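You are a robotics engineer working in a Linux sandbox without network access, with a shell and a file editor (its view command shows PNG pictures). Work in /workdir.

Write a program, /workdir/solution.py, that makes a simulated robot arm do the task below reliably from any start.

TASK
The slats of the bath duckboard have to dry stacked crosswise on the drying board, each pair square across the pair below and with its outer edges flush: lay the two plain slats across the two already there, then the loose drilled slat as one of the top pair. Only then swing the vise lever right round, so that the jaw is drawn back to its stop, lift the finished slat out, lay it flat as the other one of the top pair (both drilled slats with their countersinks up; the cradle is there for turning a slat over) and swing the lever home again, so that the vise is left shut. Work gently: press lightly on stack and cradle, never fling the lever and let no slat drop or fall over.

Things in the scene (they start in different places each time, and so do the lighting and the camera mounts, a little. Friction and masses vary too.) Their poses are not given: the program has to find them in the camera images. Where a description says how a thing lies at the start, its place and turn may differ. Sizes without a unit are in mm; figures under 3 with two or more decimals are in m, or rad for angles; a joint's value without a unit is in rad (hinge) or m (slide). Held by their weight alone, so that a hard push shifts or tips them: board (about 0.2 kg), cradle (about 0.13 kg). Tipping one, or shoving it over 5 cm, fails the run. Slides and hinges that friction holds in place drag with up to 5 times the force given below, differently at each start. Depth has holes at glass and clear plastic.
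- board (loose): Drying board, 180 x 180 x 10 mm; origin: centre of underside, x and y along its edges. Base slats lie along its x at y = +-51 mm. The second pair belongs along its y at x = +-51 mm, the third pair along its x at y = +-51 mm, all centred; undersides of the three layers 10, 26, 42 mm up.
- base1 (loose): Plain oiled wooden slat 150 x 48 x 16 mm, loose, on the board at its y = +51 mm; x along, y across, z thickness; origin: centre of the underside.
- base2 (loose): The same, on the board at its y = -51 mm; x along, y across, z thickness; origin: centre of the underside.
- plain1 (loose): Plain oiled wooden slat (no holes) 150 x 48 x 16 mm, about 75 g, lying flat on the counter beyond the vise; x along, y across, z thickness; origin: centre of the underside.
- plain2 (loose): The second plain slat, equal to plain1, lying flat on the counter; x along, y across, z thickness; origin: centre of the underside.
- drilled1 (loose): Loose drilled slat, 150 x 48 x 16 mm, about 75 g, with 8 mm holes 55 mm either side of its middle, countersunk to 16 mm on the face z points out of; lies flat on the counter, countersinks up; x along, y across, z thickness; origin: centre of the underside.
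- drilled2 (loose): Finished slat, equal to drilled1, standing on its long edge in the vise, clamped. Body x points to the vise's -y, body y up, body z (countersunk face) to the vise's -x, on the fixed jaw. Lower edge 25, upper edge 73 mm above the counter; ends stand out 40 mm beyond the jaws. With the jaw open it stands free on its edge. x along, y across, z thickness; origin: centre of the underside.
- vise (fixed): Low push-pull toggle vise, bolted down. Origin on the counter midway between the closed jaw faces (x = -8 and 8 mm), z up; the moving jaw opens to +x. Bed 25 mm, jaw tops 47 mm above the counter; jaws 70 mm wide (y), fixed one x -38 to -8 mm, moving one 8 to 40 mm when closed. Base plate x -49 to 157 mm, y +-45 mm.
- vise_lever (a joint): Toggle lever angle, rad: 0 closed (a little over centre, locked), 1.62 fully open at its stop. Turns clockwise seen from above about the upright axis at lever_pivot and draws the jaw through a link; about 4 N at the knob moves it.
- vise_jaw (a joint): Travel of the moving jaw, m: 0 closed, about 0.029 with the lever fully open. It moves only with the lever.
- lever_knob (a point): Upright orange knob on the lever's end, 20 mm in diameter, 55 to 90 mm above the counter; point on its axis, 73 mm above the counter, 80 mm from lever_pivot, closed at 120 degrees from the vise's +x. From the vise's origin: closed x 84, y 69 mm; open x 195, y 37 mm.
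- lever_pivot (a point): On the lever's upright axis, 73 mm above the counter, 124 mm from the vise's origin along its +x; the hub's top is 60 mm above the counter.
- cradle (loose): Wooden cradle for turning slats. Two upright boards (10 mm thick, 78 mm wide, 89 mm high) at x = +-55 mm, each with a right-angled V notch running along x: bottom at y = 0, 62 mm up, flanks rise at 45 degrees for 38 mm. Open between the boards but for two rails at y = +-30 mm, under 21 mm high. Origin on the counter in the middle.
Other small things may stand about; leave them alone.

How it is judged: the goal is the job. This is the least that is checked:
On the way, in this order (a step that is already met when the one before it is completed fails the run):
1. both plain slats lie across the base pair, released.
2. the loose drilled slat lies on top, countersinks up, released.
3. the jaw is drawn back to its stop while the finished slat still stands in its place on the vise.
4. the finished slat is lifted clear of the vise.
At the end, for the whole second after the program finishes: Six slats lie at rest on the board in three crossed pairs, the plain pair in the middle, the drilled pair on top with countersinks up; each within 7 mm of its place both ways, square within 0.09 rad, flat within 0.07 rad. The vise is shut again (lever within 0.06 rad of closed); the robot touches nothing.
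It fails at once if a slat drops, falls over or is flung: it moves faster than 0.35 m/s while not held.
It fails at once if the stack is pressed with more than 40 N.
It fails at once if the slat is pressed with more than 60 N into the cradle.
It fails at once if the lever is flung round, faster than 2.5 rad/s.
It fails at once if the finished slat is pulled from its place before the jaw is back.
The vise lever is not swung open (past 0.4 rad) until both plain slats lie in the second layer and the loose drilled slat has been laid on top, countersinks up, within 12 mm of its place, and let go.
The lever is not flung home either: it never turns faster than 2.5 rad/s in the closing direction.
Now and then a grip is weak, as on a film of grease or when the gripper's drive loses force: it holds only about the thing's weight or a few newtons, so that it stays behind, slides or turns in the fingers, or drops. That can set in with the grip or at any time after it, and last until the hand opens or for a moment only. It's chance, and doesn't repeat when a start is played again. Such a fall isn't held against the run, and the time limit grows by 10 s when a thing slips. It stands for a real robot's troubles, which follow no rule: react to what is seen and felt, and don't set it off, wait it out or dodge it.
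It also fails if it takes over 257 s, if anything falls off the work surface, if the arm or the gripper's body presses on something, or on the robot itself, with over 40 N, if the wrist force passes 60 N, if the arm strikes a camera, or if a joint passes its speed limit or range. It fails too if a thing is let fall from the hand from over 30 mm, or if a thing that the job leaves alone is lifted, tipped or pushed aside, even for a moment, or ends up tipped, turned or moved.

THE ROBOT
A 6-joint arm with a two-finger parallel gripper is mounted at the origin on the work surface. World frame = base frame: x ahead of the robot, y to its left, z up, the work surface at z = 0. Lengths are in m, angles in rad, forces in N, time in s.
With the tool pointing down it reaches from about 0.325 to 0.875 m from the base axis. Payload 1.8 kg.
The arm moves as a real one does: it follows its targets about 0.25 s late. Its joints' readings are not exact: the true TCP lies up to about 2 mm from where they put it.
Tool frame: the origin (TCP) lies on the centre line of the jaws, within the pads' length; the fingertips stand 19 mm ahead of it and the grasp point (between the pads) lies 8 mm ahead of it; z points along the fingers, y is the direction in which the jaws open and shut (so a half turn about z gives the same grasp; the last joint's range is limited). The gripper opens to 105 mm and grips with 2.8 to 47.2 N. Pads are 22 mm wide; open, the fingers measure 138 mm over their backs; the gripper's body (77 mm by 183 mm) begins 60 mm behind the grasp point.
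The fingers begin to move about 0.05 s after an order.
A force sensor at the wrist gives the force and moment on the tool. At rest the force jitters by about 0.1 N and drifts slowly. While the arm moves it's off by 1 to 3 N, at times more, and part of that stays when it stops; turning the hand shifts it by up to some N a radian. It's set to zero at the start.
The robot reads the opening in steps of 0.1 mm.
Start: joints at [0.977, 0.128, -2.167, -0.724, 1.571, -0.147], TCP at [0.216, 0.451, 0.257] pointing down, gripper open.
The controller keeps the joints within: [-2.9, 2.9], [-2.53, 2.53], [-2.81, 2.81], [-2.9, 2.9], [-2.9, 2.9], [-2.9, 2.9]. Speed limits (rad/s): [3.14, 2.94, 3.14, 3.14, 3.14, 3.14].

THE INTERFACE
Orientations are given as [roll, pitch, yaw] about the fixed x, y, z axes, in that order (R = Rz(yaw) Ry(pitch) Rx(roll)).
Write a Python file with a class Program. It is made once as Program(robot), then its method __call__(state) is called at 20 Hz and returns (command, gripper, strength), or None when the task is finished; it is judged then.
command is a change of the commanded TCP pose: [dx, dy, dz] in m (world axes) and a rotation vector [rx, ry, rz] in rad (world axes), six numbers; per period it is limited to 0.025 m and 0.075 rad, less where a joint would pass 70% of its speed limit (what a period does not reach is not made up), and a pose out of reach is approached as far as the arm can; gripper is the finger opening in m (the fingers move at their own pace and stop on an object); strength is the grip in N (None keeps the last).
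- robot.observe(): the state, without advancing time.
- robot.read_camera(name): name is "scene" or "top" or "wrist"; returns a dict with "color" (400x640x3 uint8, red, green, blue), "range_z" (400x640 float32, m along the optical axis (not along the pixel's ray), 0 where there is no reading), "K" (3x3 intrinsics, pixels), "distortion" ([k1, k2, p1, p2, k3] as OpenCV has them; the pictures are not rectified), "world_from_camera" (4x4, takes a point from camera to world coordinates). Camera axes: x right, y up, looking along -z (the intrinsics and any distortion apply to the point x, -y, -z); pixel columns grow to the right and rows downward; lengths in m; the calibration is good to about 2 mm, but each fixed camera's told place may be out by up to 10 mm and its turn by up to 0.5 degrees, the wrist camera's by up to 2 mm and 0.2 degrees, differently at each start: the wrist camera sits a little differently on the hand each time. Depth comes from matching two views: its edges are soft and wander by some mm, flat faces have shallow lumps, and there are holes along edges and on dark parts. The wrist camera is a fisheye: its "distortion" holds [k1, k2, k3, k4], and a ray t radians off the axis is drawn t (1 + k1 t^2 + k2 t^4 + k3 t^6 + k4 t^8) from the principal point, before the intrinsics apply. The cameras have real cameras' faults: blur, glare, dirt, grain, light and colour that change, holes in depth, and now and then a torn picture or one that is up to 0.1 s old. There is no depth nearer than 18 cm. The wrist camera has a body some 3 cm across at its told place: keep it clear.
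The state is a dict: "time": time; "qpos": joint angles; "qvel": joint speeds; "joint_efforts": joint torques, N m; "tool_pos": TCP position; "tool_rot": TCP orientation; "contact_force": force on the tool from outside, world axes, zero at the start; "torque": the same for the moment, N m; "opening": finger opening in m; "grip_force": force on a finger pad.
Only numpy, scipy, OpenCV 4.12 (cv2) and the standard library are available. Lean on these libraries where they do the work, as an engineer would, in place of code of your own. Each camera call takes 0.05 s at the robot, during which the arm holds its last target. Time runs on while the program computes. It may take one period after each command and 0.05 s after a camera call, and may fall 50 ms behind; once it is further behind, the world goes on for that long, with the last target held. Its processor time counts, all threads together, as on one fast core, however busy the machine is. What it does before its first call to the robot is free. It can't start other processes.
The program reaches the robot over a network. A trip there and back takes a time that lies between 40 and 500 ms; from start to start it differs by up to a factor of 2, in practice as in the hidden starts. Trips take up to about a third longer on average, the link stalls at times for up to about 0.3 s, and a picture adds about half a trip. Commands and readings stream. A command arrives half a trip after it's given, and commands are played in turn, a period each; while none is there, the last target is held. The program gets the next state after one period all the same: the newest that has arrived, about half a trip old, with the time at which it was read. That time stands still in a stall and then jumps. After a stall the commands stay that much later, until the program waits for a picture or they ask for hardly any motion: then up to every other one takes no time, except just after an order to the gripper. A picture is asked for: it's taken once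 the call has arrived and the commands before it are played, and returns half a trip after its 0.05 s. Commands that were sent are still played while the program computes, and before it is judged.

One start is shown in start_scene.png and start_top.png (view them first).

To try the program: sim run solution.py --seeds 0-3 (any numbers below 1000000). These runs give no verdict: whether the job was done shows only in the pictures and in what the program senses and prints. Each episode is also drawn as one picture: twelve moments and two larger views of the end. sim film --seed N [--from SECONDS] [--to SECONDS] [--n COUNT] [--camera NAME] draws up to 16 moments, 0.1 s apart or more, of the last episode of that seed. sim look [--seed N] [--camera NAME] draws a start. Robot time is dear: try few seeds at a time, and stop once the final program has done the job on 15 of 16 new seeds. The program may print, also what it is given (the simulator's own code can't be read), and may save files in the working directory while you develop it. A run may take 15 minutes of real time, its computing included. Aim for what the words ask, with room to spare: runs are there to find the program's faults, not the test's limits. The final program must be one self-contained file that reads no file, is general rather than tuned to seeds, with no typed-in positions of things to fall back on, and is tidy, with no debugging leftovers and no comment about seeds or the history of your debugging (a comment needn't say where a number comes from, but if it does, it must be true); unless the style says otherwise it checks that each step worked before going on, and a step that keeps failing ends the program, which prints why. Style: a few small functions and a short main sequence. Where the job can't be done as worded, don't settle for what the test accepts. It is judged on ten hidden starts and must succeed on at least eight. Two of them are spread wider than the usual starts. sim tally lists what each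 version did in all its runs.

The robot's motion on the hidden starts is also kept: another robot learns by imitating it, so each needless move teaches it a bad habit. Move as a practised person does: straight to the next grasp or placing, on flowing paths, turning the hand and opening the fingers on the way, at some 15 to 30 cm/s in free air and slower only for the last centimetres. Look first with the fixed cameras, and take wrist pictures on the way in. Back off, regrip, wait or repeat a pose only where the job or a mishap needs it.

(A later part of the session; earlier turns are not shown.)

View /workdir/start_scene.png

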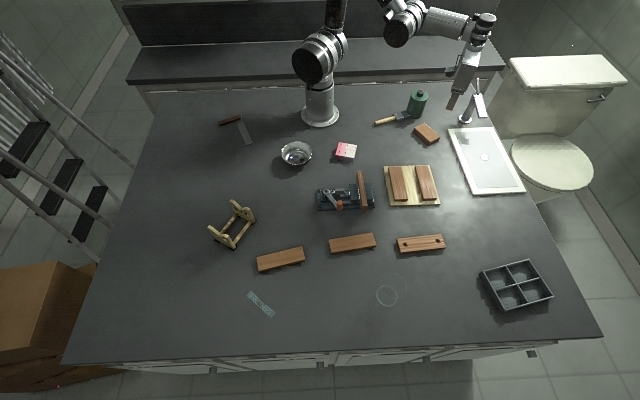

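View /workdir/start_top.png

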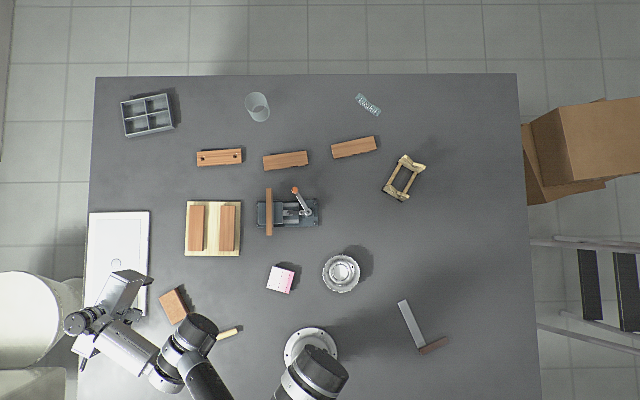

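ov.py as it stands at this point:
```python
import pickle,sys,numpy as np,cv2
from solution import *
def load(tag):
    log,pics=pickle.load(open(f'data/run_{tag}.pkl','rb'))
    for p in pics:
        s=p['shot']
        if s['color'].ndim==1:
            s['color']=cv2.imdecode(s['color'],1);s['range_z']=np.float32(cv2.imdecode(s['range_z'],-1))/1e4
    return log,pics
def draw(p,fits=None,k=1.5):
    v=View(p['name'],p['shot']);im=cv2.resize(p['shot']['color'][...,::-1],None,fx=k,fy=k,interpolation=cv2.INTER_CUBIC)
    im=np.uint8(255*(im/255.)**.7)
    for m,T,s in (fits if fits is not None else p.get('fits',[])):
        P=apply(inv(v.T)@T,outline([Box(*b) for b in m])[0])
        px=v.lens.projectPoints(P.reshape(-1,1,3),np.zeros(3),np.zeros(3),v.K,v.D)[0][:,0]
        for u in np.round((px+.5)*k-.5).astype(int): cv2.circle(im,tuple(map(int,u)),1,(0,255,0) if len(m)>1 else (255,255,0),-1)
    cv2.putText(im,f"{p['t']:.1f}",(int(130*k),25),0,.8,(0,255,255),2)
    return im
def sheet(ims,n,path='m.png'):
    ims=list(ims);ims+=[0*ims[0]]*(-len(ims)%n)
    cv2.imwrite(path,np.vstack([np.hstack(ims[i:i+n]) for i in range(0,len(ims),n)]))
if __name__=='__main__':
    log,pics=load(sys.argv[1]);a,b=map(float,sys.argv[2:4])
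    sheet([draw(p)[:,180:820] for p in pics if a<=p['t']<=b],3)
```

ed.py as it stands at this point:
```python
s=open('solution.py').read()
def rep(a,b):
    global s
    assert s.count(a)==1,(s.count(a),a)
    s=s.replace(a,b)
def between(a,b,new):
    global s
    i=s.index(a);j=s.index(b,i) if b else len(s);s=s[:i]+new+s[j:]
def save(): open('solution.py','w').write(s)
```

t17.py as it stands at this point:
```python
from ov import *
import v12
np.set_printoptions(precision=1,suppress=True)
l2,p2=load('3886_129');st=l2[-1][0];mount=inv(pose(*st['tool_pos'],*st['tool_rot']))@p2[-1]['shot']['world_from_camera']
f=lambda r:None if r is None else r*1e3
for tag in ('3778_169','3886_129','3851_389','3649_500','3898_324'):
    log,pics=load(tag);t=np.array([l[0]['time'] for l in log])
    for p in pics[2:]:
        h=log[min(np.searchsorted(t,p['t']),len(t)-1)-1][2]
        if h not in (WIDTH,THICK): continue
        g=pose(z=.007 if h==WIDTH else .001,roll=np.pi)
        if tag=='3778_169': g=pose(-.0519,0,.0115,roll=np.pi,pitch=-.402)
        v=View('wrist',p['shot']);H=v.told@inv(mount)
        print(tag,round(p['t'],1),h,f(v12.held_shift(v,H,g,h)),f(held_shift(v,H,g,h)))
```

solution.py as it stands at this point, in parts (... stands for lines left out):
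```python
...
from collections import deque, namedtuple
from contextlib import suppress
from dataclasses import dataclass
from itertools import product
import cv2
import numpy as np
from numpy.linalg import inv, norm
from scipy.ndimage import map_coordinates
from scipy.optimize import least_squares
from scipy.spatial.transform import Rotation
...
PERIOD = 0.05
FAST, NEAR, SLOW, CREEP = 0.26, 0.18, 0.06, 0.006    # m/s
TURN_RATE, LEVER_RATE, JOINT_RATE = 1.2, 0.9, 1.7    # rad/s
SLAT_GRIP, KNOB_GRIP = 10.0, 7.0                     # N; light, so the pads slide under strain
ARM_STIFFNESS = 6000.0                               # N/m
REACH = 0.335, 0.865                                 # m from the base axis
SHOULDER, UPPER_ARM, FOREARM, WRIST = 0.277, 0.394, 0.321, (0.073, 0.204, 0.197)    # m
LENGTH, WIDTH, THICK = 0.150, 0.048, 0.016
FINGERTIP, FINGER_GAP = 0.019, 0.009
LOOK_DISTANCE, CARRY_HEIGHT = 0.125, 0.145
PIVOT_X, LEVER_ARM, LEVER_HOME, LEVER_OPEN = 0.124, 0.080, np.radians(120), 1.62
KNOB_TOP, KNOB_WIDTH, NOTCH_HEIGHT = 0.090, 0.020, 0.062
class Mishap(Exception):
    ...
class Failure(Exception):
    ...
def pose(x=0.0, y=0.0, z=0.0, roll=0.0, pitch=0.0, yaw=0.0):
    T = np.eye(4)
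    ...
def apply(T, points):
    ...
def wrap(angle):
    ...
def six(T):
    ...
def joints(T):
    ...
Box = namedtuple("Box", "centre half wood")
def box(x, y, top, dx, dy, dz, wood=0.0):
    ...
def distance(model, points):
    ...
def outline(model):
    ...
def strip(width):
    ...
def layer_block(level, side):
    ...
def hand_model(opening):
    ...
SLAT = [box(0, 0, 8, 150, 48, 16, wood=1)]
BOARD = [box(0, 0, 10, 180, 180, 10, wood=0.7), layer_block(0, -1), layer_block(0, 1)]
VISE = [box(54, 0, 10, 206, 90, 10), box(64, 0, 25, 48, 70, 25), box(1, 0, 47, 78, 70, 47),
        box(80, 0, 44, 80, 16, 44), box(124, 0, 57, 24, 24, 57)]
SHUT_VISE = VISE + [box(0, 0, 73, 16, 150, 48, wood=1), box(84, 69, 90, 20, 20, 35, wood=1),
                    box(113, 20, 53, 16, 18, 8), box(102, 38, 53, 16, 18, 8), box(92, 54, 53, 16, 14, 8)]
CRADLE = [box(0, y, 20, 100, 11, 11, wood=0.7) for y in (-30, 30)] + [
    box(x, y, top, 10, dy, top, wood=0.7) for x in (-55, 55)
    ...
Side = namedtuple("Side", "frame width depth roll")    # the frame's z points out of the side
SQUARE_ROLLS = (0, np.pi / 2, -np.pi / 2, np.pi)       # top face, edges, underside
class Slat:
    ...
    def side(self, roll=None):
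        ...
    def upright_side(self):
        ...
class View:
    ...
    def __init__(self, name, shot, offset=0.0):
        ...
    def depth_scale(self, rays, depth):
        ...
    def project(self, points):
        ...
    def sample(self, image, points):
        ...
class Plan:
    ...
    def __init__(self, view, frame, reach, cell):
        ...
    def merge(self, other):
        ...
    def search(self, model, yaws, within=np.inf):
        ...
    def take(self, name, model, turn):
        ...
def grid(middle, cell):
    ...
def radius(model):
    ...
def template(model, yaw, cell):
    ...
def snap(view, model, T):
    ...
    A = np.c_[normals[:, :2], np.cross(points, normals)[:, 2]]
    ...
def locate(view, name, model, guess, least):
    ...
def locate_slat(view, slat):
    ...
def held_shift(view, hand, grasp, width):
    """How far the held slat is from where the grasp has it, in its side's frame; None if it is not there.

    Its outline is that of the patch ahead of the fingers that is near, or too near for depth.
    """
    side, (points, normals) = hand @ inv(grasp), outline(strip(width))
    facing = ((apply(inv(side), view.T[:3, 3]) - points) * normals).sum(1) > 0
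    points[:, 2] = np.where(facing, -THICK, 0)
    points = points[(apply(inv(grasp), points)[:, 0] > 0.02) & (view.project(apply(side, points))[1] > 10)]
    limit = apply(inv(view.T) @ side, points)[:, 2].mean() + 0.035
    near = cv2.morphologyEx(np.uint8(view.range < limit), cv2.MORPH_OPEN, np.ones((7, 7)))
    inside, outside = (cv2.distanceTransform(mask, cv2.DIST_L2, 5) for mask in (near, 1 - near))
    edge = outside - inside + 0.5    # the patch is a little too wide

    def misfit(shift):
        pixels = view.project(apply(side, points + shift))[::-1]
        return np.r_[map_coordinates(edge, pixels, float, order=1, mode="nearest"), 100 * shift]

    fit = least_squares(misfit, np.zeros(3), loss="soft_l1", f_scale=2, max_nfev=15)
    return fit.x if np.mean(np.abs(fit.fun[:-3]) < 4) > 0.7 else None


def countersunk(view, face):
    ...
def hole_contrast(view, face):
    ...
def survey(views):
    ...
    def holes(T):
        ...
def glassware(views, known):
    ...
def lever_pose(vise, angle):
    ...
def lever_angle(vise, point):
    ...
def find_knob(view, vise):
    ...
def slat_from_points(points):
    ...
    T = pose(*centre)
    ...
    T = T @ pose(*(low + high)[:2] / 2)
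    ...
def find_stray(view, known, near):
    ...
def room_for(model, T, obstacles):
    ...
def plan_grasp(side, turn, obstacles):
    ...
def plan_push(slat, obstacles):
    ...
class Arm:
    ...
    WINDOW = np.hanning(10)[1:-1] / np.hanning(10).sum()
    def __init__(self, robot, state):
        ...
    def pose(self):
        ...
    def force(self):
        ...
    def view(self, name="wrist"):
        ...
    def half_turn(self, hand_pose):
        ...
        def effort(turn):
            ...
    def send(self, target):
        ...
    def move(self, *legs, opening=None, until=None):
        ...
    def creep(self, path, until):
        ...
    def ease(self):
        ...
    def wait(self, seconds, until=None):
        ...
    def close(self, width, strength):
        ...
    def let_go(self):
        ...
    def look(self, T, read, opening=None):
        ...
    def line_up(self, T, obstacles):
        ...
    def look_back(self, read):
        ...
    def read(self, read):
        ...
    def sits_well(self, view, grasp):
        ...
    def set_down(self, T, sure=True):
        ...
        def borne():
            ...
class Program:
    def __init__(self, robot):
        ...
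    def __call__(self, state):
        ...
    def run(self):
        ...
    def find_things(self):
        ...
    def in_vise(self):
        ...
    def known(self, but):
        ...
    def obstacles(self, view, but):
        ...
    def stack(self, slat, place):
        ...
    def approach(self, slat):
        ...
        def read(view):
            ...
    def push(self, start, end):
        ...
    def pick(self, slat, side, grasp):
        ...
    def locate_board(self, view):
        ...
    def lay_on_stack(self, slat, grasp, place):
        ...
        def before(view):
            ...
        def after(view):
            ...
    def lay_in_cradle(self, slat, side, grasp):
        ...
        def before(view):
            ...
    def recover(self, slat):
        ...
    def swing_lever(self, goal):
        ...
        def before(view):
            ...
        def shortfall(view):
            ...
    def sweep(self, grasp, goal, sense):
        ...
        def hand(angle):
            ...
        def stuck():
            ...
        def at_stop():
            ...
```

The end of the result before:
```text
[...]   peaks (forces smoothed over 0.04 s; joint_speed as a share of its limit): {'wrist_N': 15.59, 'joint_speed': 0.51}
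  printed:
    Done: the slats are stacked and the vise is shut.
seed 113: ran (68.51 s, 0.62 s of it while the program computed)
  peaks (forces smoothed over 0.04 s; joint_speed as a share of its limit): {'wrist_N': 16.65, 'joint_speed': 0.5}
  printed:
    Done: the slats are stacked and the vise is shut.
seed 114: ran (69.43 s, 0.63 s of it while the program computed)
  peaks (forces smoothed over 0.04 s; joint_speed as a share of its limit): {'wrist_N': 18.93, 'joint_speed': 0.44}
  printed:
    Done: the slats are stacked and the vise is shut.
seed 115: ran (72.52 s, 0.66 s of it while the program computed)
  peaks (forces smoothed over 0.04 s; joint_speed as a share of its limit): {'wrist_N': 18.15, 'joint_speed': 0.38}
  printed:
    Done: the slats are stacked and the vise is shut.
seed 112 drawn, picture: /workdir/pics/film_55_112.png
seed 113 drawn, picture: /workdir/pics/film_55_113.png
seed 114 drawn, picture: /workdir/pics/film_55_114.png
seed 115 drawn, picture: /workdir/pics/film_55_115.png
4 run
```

```bash
cd /workdir && sim film --seed 108 --from 13.5 --to 21 --n 16 --camera wrist | tail -1
```

```text
picture: /workdir/pics/part_5_108.png
```

View /workdir/pics/part_5_108.png

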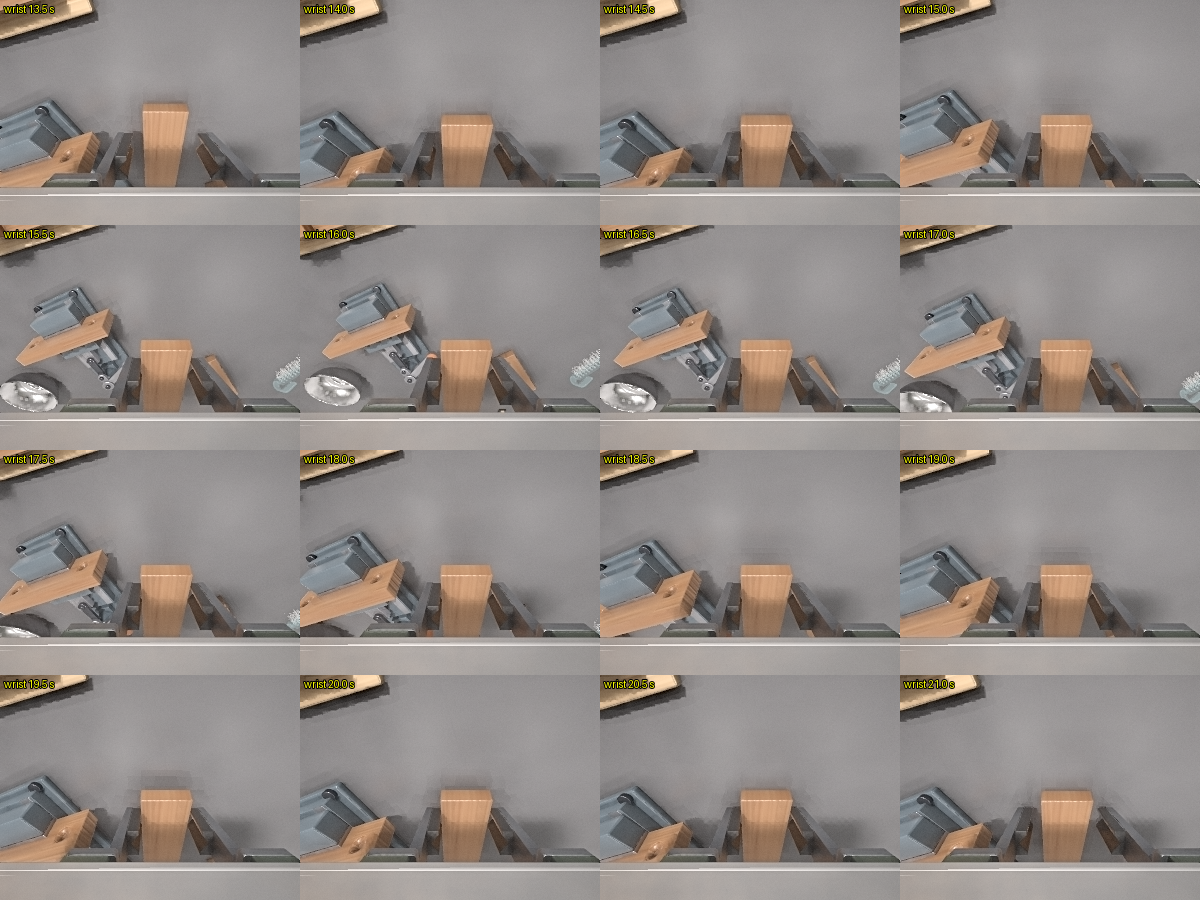

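```bash
cd /workdir && cat solution.py hooks.py > dev.py && cat >> dev.py <<'E'
_hs2=held_shift
_H=[]
def held_shift(view,hand,grasp,width):
    _H.append((view._rec["shot"],view.T,hand,grasp.copy(),width));_pk.dump(_H,open("/workdir/data/held.pkl","wb"))
    return _hs2(view,hand,grasp,width)
def inject(p,state,out): return None if state["time"]>17 else out
E
sim run dev.py --seeds 108 | head -20; cat > t22.py <<'E'
from ov import *
H=pickle.load(open('data/held.pkl','rb'))
shot,T,hand,grasp,width=H[-1];v=View('wrist',shot);v.T=T
print(held_shift(v,hand,grasp,width));side=hand@inv(grasp)
im=cv2.resize(shot['color'][...,::-1],None,fx=4,fy=4,interpolation=cv2.INTER_CUBIC)
b=cv2.resize(v.blind,None,fx=4,fy=4,interpolation=0);im[cv2.morphologyEx(b,cv2.MORPH_GRADIENT,np.ones((2,2)))>0]=(255,0,0)
points,normals=outline(strip(width));facing=((apply(inv(side),v.T[:3,3])-points)*normals).sum(1)>0;points[:,2]=np.where(facing,-THICK,0)
ok=apply(inv(grasp),points)[:,0]>.02;print(ok.sum())
for (a,c),o in zip(v.project(apply(side,points)).T,ok): cv2.circle(im,(int(a*4+2),int(c*4+2)),3,(0,255,0) if o else (0,0,255),-1)
cv2.imwrite('m.png',im[800:,900:1900])
E
python t22.py
```

View /workdir/m.png

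```text
seed 108: ran (18.4 s, 0.71 s of it while the program computed)
  peaks (forces smoothed over 0.04 s; joint_speed as a share of its limit): {'wrist_N': 7.83, 'joint_speed': 0.27}
  printed:
    [3.7] slat share 1.00 d=(7.2,-2.3,-0.008)
    [7.8] board share 0.51 d=(4.0,6.4,-0.054)
    [7.8] held [-0.4  0.1 -1.5]
    [10.7] board share 0.59 d=(-0.5,0.2,-0.002)
    [10.7] slat share 1.00 d=(0.2,0.1,-0.002)
    [12.6] slat share 1.00 d=(5.1,-1.8,-0.115)
    [12.6] grasp roll 0 (array([0.0524, 0.    , 0.0098]), np.float64(-0.39))
    [15.8] held [4.2 0.  6. ]
    log 3913_287
seed 108 drawn, picture: /workdir/pics/film_56_108.png
1 run
[4.23997641e-03 3.60876166e-05 5.98773903e-03]
12
```

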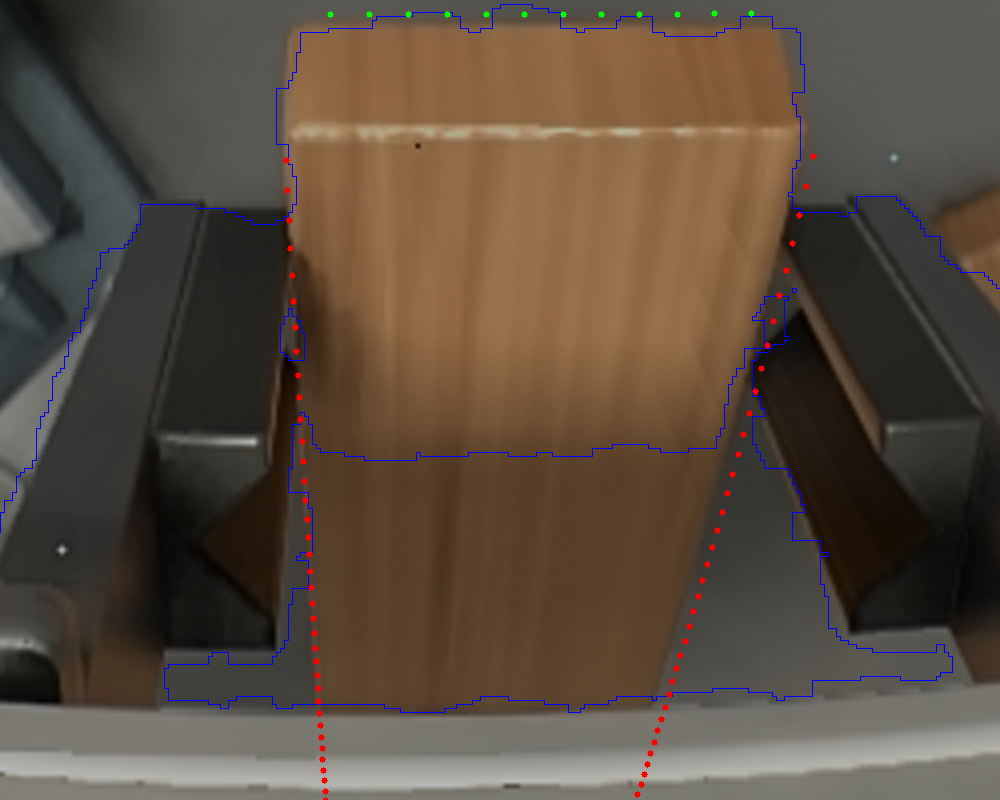

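```bash
cd /workdir && python - <<'E'
from ed import *
rep('''    side, (points, normals) = hand @ inv(grasp), outline(strip(width))
''','''    side, (points, normals) = hand @ inv(grasp), outline(strip(width))
    middle = apply(inv(side), view.sample(view.cloud, apply(side, grid([16, 0], 0.004))))
    if np.sum(middle[..., 2] < -0.012) > 4:    # the camera sees past where it should be
        return None
''')
rep('''a little too wide

''','''a little too wide
    restraint = [100, 100, 100 if np.ptp(points[:, 0]) > 0.035 else 3000]    # a stub does not show its distance

''')
rep('''mode="nearest"), 100 * shift]''','''mode="nearest"), restraint * shift]''')
save()
E
python t22.py; python t17.py; python - <<'E'
import sys;sys.path.insert(0,'/workdir')
from ov import *
shot,T,hand,grasp,width=pickle.load(open('/workdir/data/held.pkl','rb'))[-1];v=View('wrist',shot);v.T=T
side=hand@inv(grasp);print((apply(inv(side),v.sample(v.cloud,apply(side,grid([16,0],.004))))[...,2].ravel()*1e3).round())
for a in (.1,.2,.3,.5): print(a,held_shift(v,hand@pose(pitch=a),grasp,width),held_shift(v,hand@pose(pitch=-a),grasp,width))
E
```

```text
[-4.33213076e-04 -1.15764754e-03  5.65757990e-05]
12
3778_169 8.2 0.048 None None
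3778_169 10.8 0.048 [ -1.4  -1.7 -39.5] [ -1.1  -1.7 -38.4]
3778_169 23.0 0.048 None None
3778_169 31.9 0.048 None None
3778_169 49.1 0.016 None None
3778_169 59.8 0.048 None None
3886_129 9.0 0.048 [ -0.2  -0.7 -38.3] [ -0.3  -0.4 -35.4]
3886_129 21.2 0.048 [ -1.2  -0.3 -34.3] [ -1.   -0.3 -32.8]
3886_129 29.8 0.048 [  0.8  -0.7 -38. ] [  0.9  -0.5 -36.1]
3886_129 45.8 0.016 [  0.1  -0.1 -28.5] [ -0.    0.1 -26.4]
3886_129 56.1 0.048 None None
3851_389 8.8 0.048 [ -1.6  -0.9 -41.5] [ -1.3  -0.8 -40.5]
3851_389 19.7 0.048 [ -2.2  -0.3 -36.3] [ -1.9  -0.2 -35.6]
3851_389 27.9 0.048 [ -1.   -1.4 -38.8] [ -0.9  -1.1 -36.6]
3851_389 43.9 0.016 [ -1.    0.  -28.6] [ -0.6  -0.3 -32.6]
3851_389 54.2 0.048 [  1.1  -0.4 -35. ] [  1.   -0.2 -31.5]
3649_500 7.0 0.048 [  1.3  -2.5 -35.6] [  1.6  -2.4 -34.8]
3649_500 18.9 0.048 [ -0.6  -2.1 -32.5] [ -0.5  -2.  -31.1]
3649_500 28.3 0.048 None None
3649_500 44.9 0.016 [ -0.1  -1.9 -34.1] [  0.1  -1.5 -30.3]
3649_500 55.1 0.048 [  1.   -2.5 -33.5] [  1.2  -2.4 -32.6]
3898_324 7.0 0.048 [ -1.   -0.8 -37.5] [ -0.8  -0.8 -36.4]
3898_324 24.4 0.048 [ -0.8  -0.8 -37.2] [ -0.6  -0.7 -36.3]
3898_324 34.1 0.048 [ -0.1  -0.4 -26.6] [  0.   -0.3 -24.9]
3898_324 51.1 0.016 [  0.9  -1.5 -41.6] [  0.1  -0.6 -32.8]
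3898_324 61.3 0.048 [ -0.1  -0.9 -36.4] [  0.1  -0.7 -35. ]
[nan nan nan nan nan nan nan nan nan nan -2. -1. -2. -1. -1. -2. -2. -1.
 -1. -1. -1. -0. nan nan nan nan nan nan nan nan nan nan nan]
0.1 [-1.33895890e-03 -6.86302892e-04  9.36763488e-05] [ 5.26168333e-04 -5.21881841e-04  1.55847833e-05]
0.2 [-2.31469513e-03 -4.78197972e-04  3.81347937e-05] None
0.3 [-4.04947612e-03 -1.29898299e-04 -6.67408945e-05] None
0.5 [-0.00379716  0.00014532 -0.00015056] None
```

```bash
cd /workdir && python - <<'E'
s=open('t17.py').read()
a=s.index("l2,p2=");b=s.index("f=lambda")
s=s[:a]+"shot,T,hand,grasp,width=pickle.load(open('data/held.pkl','rb'))[-1];mount=inv(hand)@shot['world_from_camera']\n"+s[b:]
s=s.replace("if tag=='3778_169': g=pose(-.0519,0,.0115,roll=np.pi,pitch=-.402)","if tag=='3778_169' and p['t']<12: g=pose(-.0519,0,.0115,roll=np.pi,pitch=-.402)\n        if tag=='3886_129' and p['t']>50: g=pose(.0074,0,.0115,roll=np.pi,pitch=.402)")
open('t17.py','w').write(s)
E
python t17.py
```

```text
3778_169 8.2 0.048 [  0.4  -0.8 -11.9] [-0.1  0.   0. ]
3778_169 10.8 0.048 [  0.9  -0.8 -11.8] [ 0.4  0.2 -2.2]
3778_169 23.0 0.048 [-1.2 -0.6 -2.1] [-1.  -0.5 -1.2]
3778_169 31.9 0.048 [-0.  -0.2  0.2] [ 0.1 -0.   1.3]
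3778_169 49.1 0.016 [ 0.4 -0.2  2.2] [0.6 0.  3.2]
3778_169 59.8 0.048 [ 0.7 -0.6 -2.8] [ 0.8 -0.4 -1.7]
3886_129 9.0 0.048 [-0.6  0.1 -6.1] [-0.4  0.1 -5.3]
3886_129 21.2 0.048 [-1.4  0.5 -2.2] [-1.2  0.6 -1.1]
3886_129 29.8 0.048 [ 0.4  0.3 -5.4] [ 0.5  0.4 -4.3]
3886_129 45.8 0.016 [-0.1  0.7  3.7] [0.  0.8 4.5]
3886_129 56.1 0.048 None None
3851_389 8.8 0.048 [-1.8 -0.1 -9.7] [-1.6  0.  -8.6]
3851_389 19.7 0.048 [-2.4  0.4 -4.6] [-2.1  0.6 -3.7]
3851_389 27.9 0.048 [-1.3 -0.5 -6.8] [-1.1 -0.3 -4.7]
3851_389 43.9 0.016 [-1.2  0.5 -1.6] [-0.8  0.9  4.3]
3851_389 54.2 0.048 [ 0.9  0.4 -2.9] [ 1.   0.5 -1.6]
3649_500 7.0 0.048 [ 1.  -1.7 -3.7] [ 1.3 -1.5 -2.7]
3649_500 18.9 0.048 [-0.8 -1.2 -0.6] [-0.5 -1.2  0.5]
3649_500 28.3 0.048 [-0.2 -1.1  2.2] [-0.1 -1.   3. ]
3649_500 44.9 0.016 [ 0.  -1.4 -4. ] [ 0.1 -0.9 -0.8]
3649_500 55.1 0.048 [ 0.8 -1.7 -1.5] [ 0.9 -1.4 -0.1]
3898_324 7.0 0.048 [-1.3  0.1 -5.4] [-1.   0.2 -4.3]
3898_324 24.4 0.048 [-1.   0.  -6.4] [-0.9  0.1 -4.3]
3898_324 34.1 0.048 [0.1 0.4 3.9] [0.2 0.5 5.2]
3898_324 51.1 0.016 [-0.2 -0.  -2.9] [ 0.   0.2 -0.6]
3898_324 61.3 0.048 [-0.4 -0.1 -4.4] [-0.1  0.1 -2.7]
```

```bash
cd /workdir && awk 'length>120' solution.py; python -m pyflakes solution.py 2>&1 | head; grep -n -i "seed\|debug\|open(" solution.py; sim tally | tail -4; sim run solution.py --seeds 116-119
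```

```text
version 15, dev.py: 1 runs, on seeds 101; peak wrist force 18 N, highest fall 0 mm, largest shift of a thing to be left alone 0 mm
version 16, solution.py: 12 runs, on seeds 104-115; peak wrist force 21 N, highest fall 0 mm, largest shift of a thing to be left alone 0 mm
version 17, dev.py: 1 runs, on seeds 108; peak wrist force 8 N, highest fall 0 mm, largest shift of a thing to be left alone 0 mm
The program as it stands hasn't run.
seed 116: ran (69.39 s, 0.6 s of it while the program computed)
  peaks (forces smoothed over 0.04 s; joint_speed as a share of its limit): {'wrist_N': 16.39, 'joint_speed': 0.54}
  printed:
    Done: the slats are stacked and the vise is shut.
seed 117: ran (71.73 s, 0.65 s of it while the program computed)
  peaks (forces smoothed over 0.04 s; joint_speed as a share of its limit): {'wrist_N': 17.83, 'joint_speed': 0.44}
  printed:
    Done: the slats are stacked and the vise is shut.
seed 118: ran (76.72 s, 0.64 s of it while the program computed)
  peaks (forces smoothed over 0.04 s; joint_speed as a share of its limit): {'wrist_N': 19.17, 'joint_speed': 0.44}
  printed:
    Trying again: it slipped from the fingers.
    Done: the slats are stacked and the vise is shut.
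seed 119: ran (70.79 s, 0.68 s of it while the program computed)
  peaks (forces smoothed over 0.04 s; joint_speed as a share of its limit): {'wrist_N': 17.46, 'joint_speed': 0.38}
  printed:
    Done: the slats are stacked and the vise is shut.
seed 116 drawn, picture: /workdir/pics/film_60_116.png
seed 117 drawn, picture: /workdir/pics/film_60_117.png
seed 118 drawn, picture: /workdir/pics/film_60_118.png
seed 119 drawn, picture: /workdir/pics/film_60_119.png
4 run
```

```bash
cd /workdir && sim run solution.py --seeds 120-125
```

```text
seed 120: ran (69.06 s, 0.66 s of it while the program computed)
  peaks (forces smoothed over 0.04 s; joint_speed as a share of its limit): {'wrist_N': 20.25, 'joint_speed': 0.41}
  printed:
    Done: the slats are stacked and the vise is shut.
seed 121: ran (68.89 s, 0.62 s of it while the program computed)
  peaks (forces smoothed over 0.04 s; joint_speed as a share of its limit): {'wrist_N': 17.67, 'joint_speed': 0.4}
  printed:
    Done: the slats are stacked and the vise is shut.
seed 122: ran (69.26 s, 0.63 s of it while the program computed)
  peaks (forces smoothed over 0.04 s; joint_speed as a share of its limit): {'wrist_N': 17.88, 'joint_speed': 0.43}
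  printed:
    Done: the slats are stacked and the vise is shut.
seed 123: ran (71.85 s, 0.73 s of it while the program computed)
  peaks (forces smoothed over 0.04 s; joint_speed as a share of its limit): {'wrist_N': 15.69, 'joint_speed': 0.46}
  printed:
    Trying again: it slipped from the fingers.
    Done: the slats are stacked and the vise is shut.
seed 124: ran (79.27 s, 0.62 s of it while the program computed)
  peaks (forces smoothed over 0.04 s; joint_speed as a share of its limit): {'wrist_N': 16.94, 'joint_speed': 0.45}
  printed:
    Trying again: it slipped from the fingers.
    Trying again: it slipped from the fingers.
    Done: the slats are stacked and the vise is shut.
seed 125: ran (68.58 s, 0.78 s of it while the program computed)
  peaks (forces smoothed over 0.04 s; joint_speed as a share of its limit): {'wrist_N': 18.01, 'joint_speed': 0.38}
  printed:
    Done: the slats are stacked and the vise is shut.
seed 120 drawn, picture: /workdir/pics/film_66_120.png
seed 121 drawn, picture: /workdir/pics/film_66_121.png
seed 122 drawn, picture: /workdir/pics/film_66_122.png
seed 123 drawn, picture: /workdir/pics/film_66_123.png
seed 124 drawn, picture: /workdir/pics/film_66_124.png
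seed 125 drawn, picture: /workdir/pics/film_66_125.png
6 run
```

```bash
cd /workdir && sim run solution.py --seeds 126-131
```

```text
seed 126: ran (76.72 s, 0.53 s of it while the program computed)
  peaks (forces smoothed over 0.04 s; joint_speed as a share of its limit): {'wrist_N': 15.18, 'joint_speed': 0.53}
  printed:
    Trying again: it slipped from the fingers.
    Done: the slats are stacked and the vise is shut.
seed 127: ran (69.8 s, 0.61 s of it while the program computed)
  peaks (forces smoothed over 0.04 s; joint_speed as a share of its limit): {'wrist_N': 18.07, 'joint_speed': 0.4}
  printed:
    Done: the slats are stacked and the vise is shut.
seed 128: ran (72.05 s, 0.6 s of it while the program computed)
  peaks (forces smoothed over 0.04 s; joint_speed as a share of its limit): {'wrist_N': 19.23, 'joint_speed': 0.38}
  printed:
    Done: the slats are stacked and the vise is shut.
seed 129: ran (70.54 s, 0.68 s of it while the program computed)
  peaks (forces smoothed over 0.04 s; joint_speed as a share of its limit): {'wrist_N': 17.65, 'joint_speed': 0.39}
  printed:
    Done: the slats are stacked and the vise is shut.
seed 130: ran (69.58 s, 0.62 s of it while the program computed)
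  peaks (forces smoothed over 0.04 s; joint_speed as a share of its limit): {'wrist_N': 18.05, 'joint_speed': 0.53}
  printed:
    Done: the slats are stacked and the vise is shut.
seed 131: ran (67.08 s, 0.57 s of it while the program computed)
  peaks (forces smoothed over 0.04 s; joint_speed as a share of its limit): {'wrist_N': 17.53, 'joint_speed': 0.54}
  printed:
    Done: the slats are stacked and the vise is shut.
seed 126 drawn, picture: /workdir/pics/film_72_126.png
seed 127 drawn, picture: /workdir/pics/film_72_127.png
seed 128 drawn, picture: /workdir/pics/film_72_128.png
seed 129 drawn, picture: /workdir/pics/film_72_129.png
seed 130 drawn, picture: /workdir/pics/film_72_130.png
seed 131 drawn, picture: /workdir/pics/film_72_131.png
6 run
```

```bash
cd /workdir && python - <<'E'
import cv2,glob,numpy as np
ims=[];ws=[]
for s in range(116,132):
    im=cv2.imread(sorted(glob.glob(f'pics/film_*_{s}.png'))[-1])
    t=cv2.resize(im[675+130:675+350,600+60:600+480],None,fx=1.15,fy=1.15,interpolation=cv2.INTER_CUBIC)
    top=im[675:,600:].astype(float);w=cv2.blur(np.float32((top[...,2]>1.35*top[...,0])&(top[...,2]>1.2*top[...,1])),(55,55));w[:,:90]=0;w[:,320:]=0;w[:120]=0;w[330:]=0
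    x,y=cv2.minMaxLoc(w)[3]
    c=cv2.resize(im[675+y-42:675+y+42,600+x-42:600+x+42],(250,250),interpolation=cv2.INTER_CUBIC)
    v=cv2.resize(im[675+100:675+350,130:380],(230,250))
    c=np.hstack([c,v]);cv2.putText(c,str(s),(4,20),0,.7,(0,255,255),2);ims.append(c)
cv2.imwrite('m.png',np.vstack([np.hstack(ims[i:i+4]) for i in range(0,16,4)]))
E
sim tally | tail -3; wc -l solution.py
```

View /workdir/m.png

```text
version 16, solution.py: 12 runs, on seeds 104-115; peak wrist force 21 N, highest fall 0 mm, largest shift of a thing to be left alone 0 mm
version 17, dev.py: 1 runs, on seeds 108; peak wrist force 8 N, highest fall 0 mm, largest shift of a thing to be left alone 0 mm
version 18, solution.py as it stands: 16 runs, on seeds 116-131; peak wrist force 20 N, highest fall 2 mm, largest shift of a thing to be left alone 0 mm
912 solution.py
```

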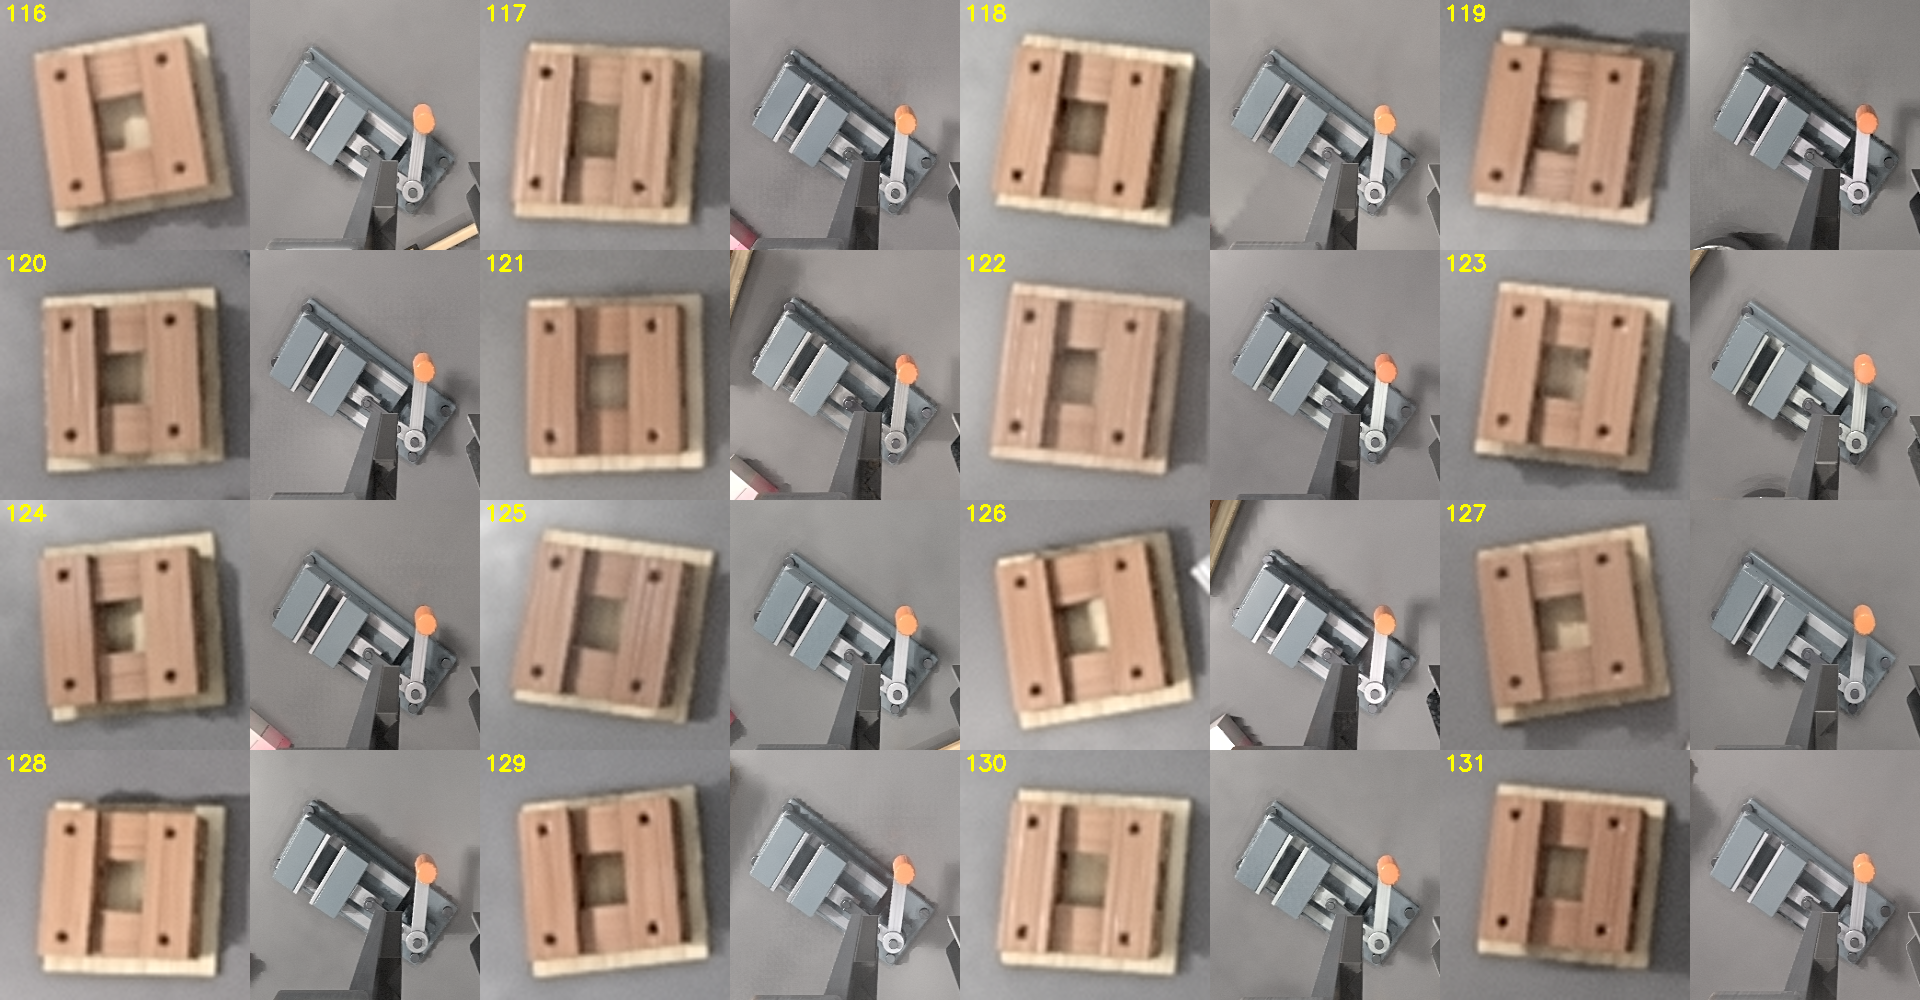

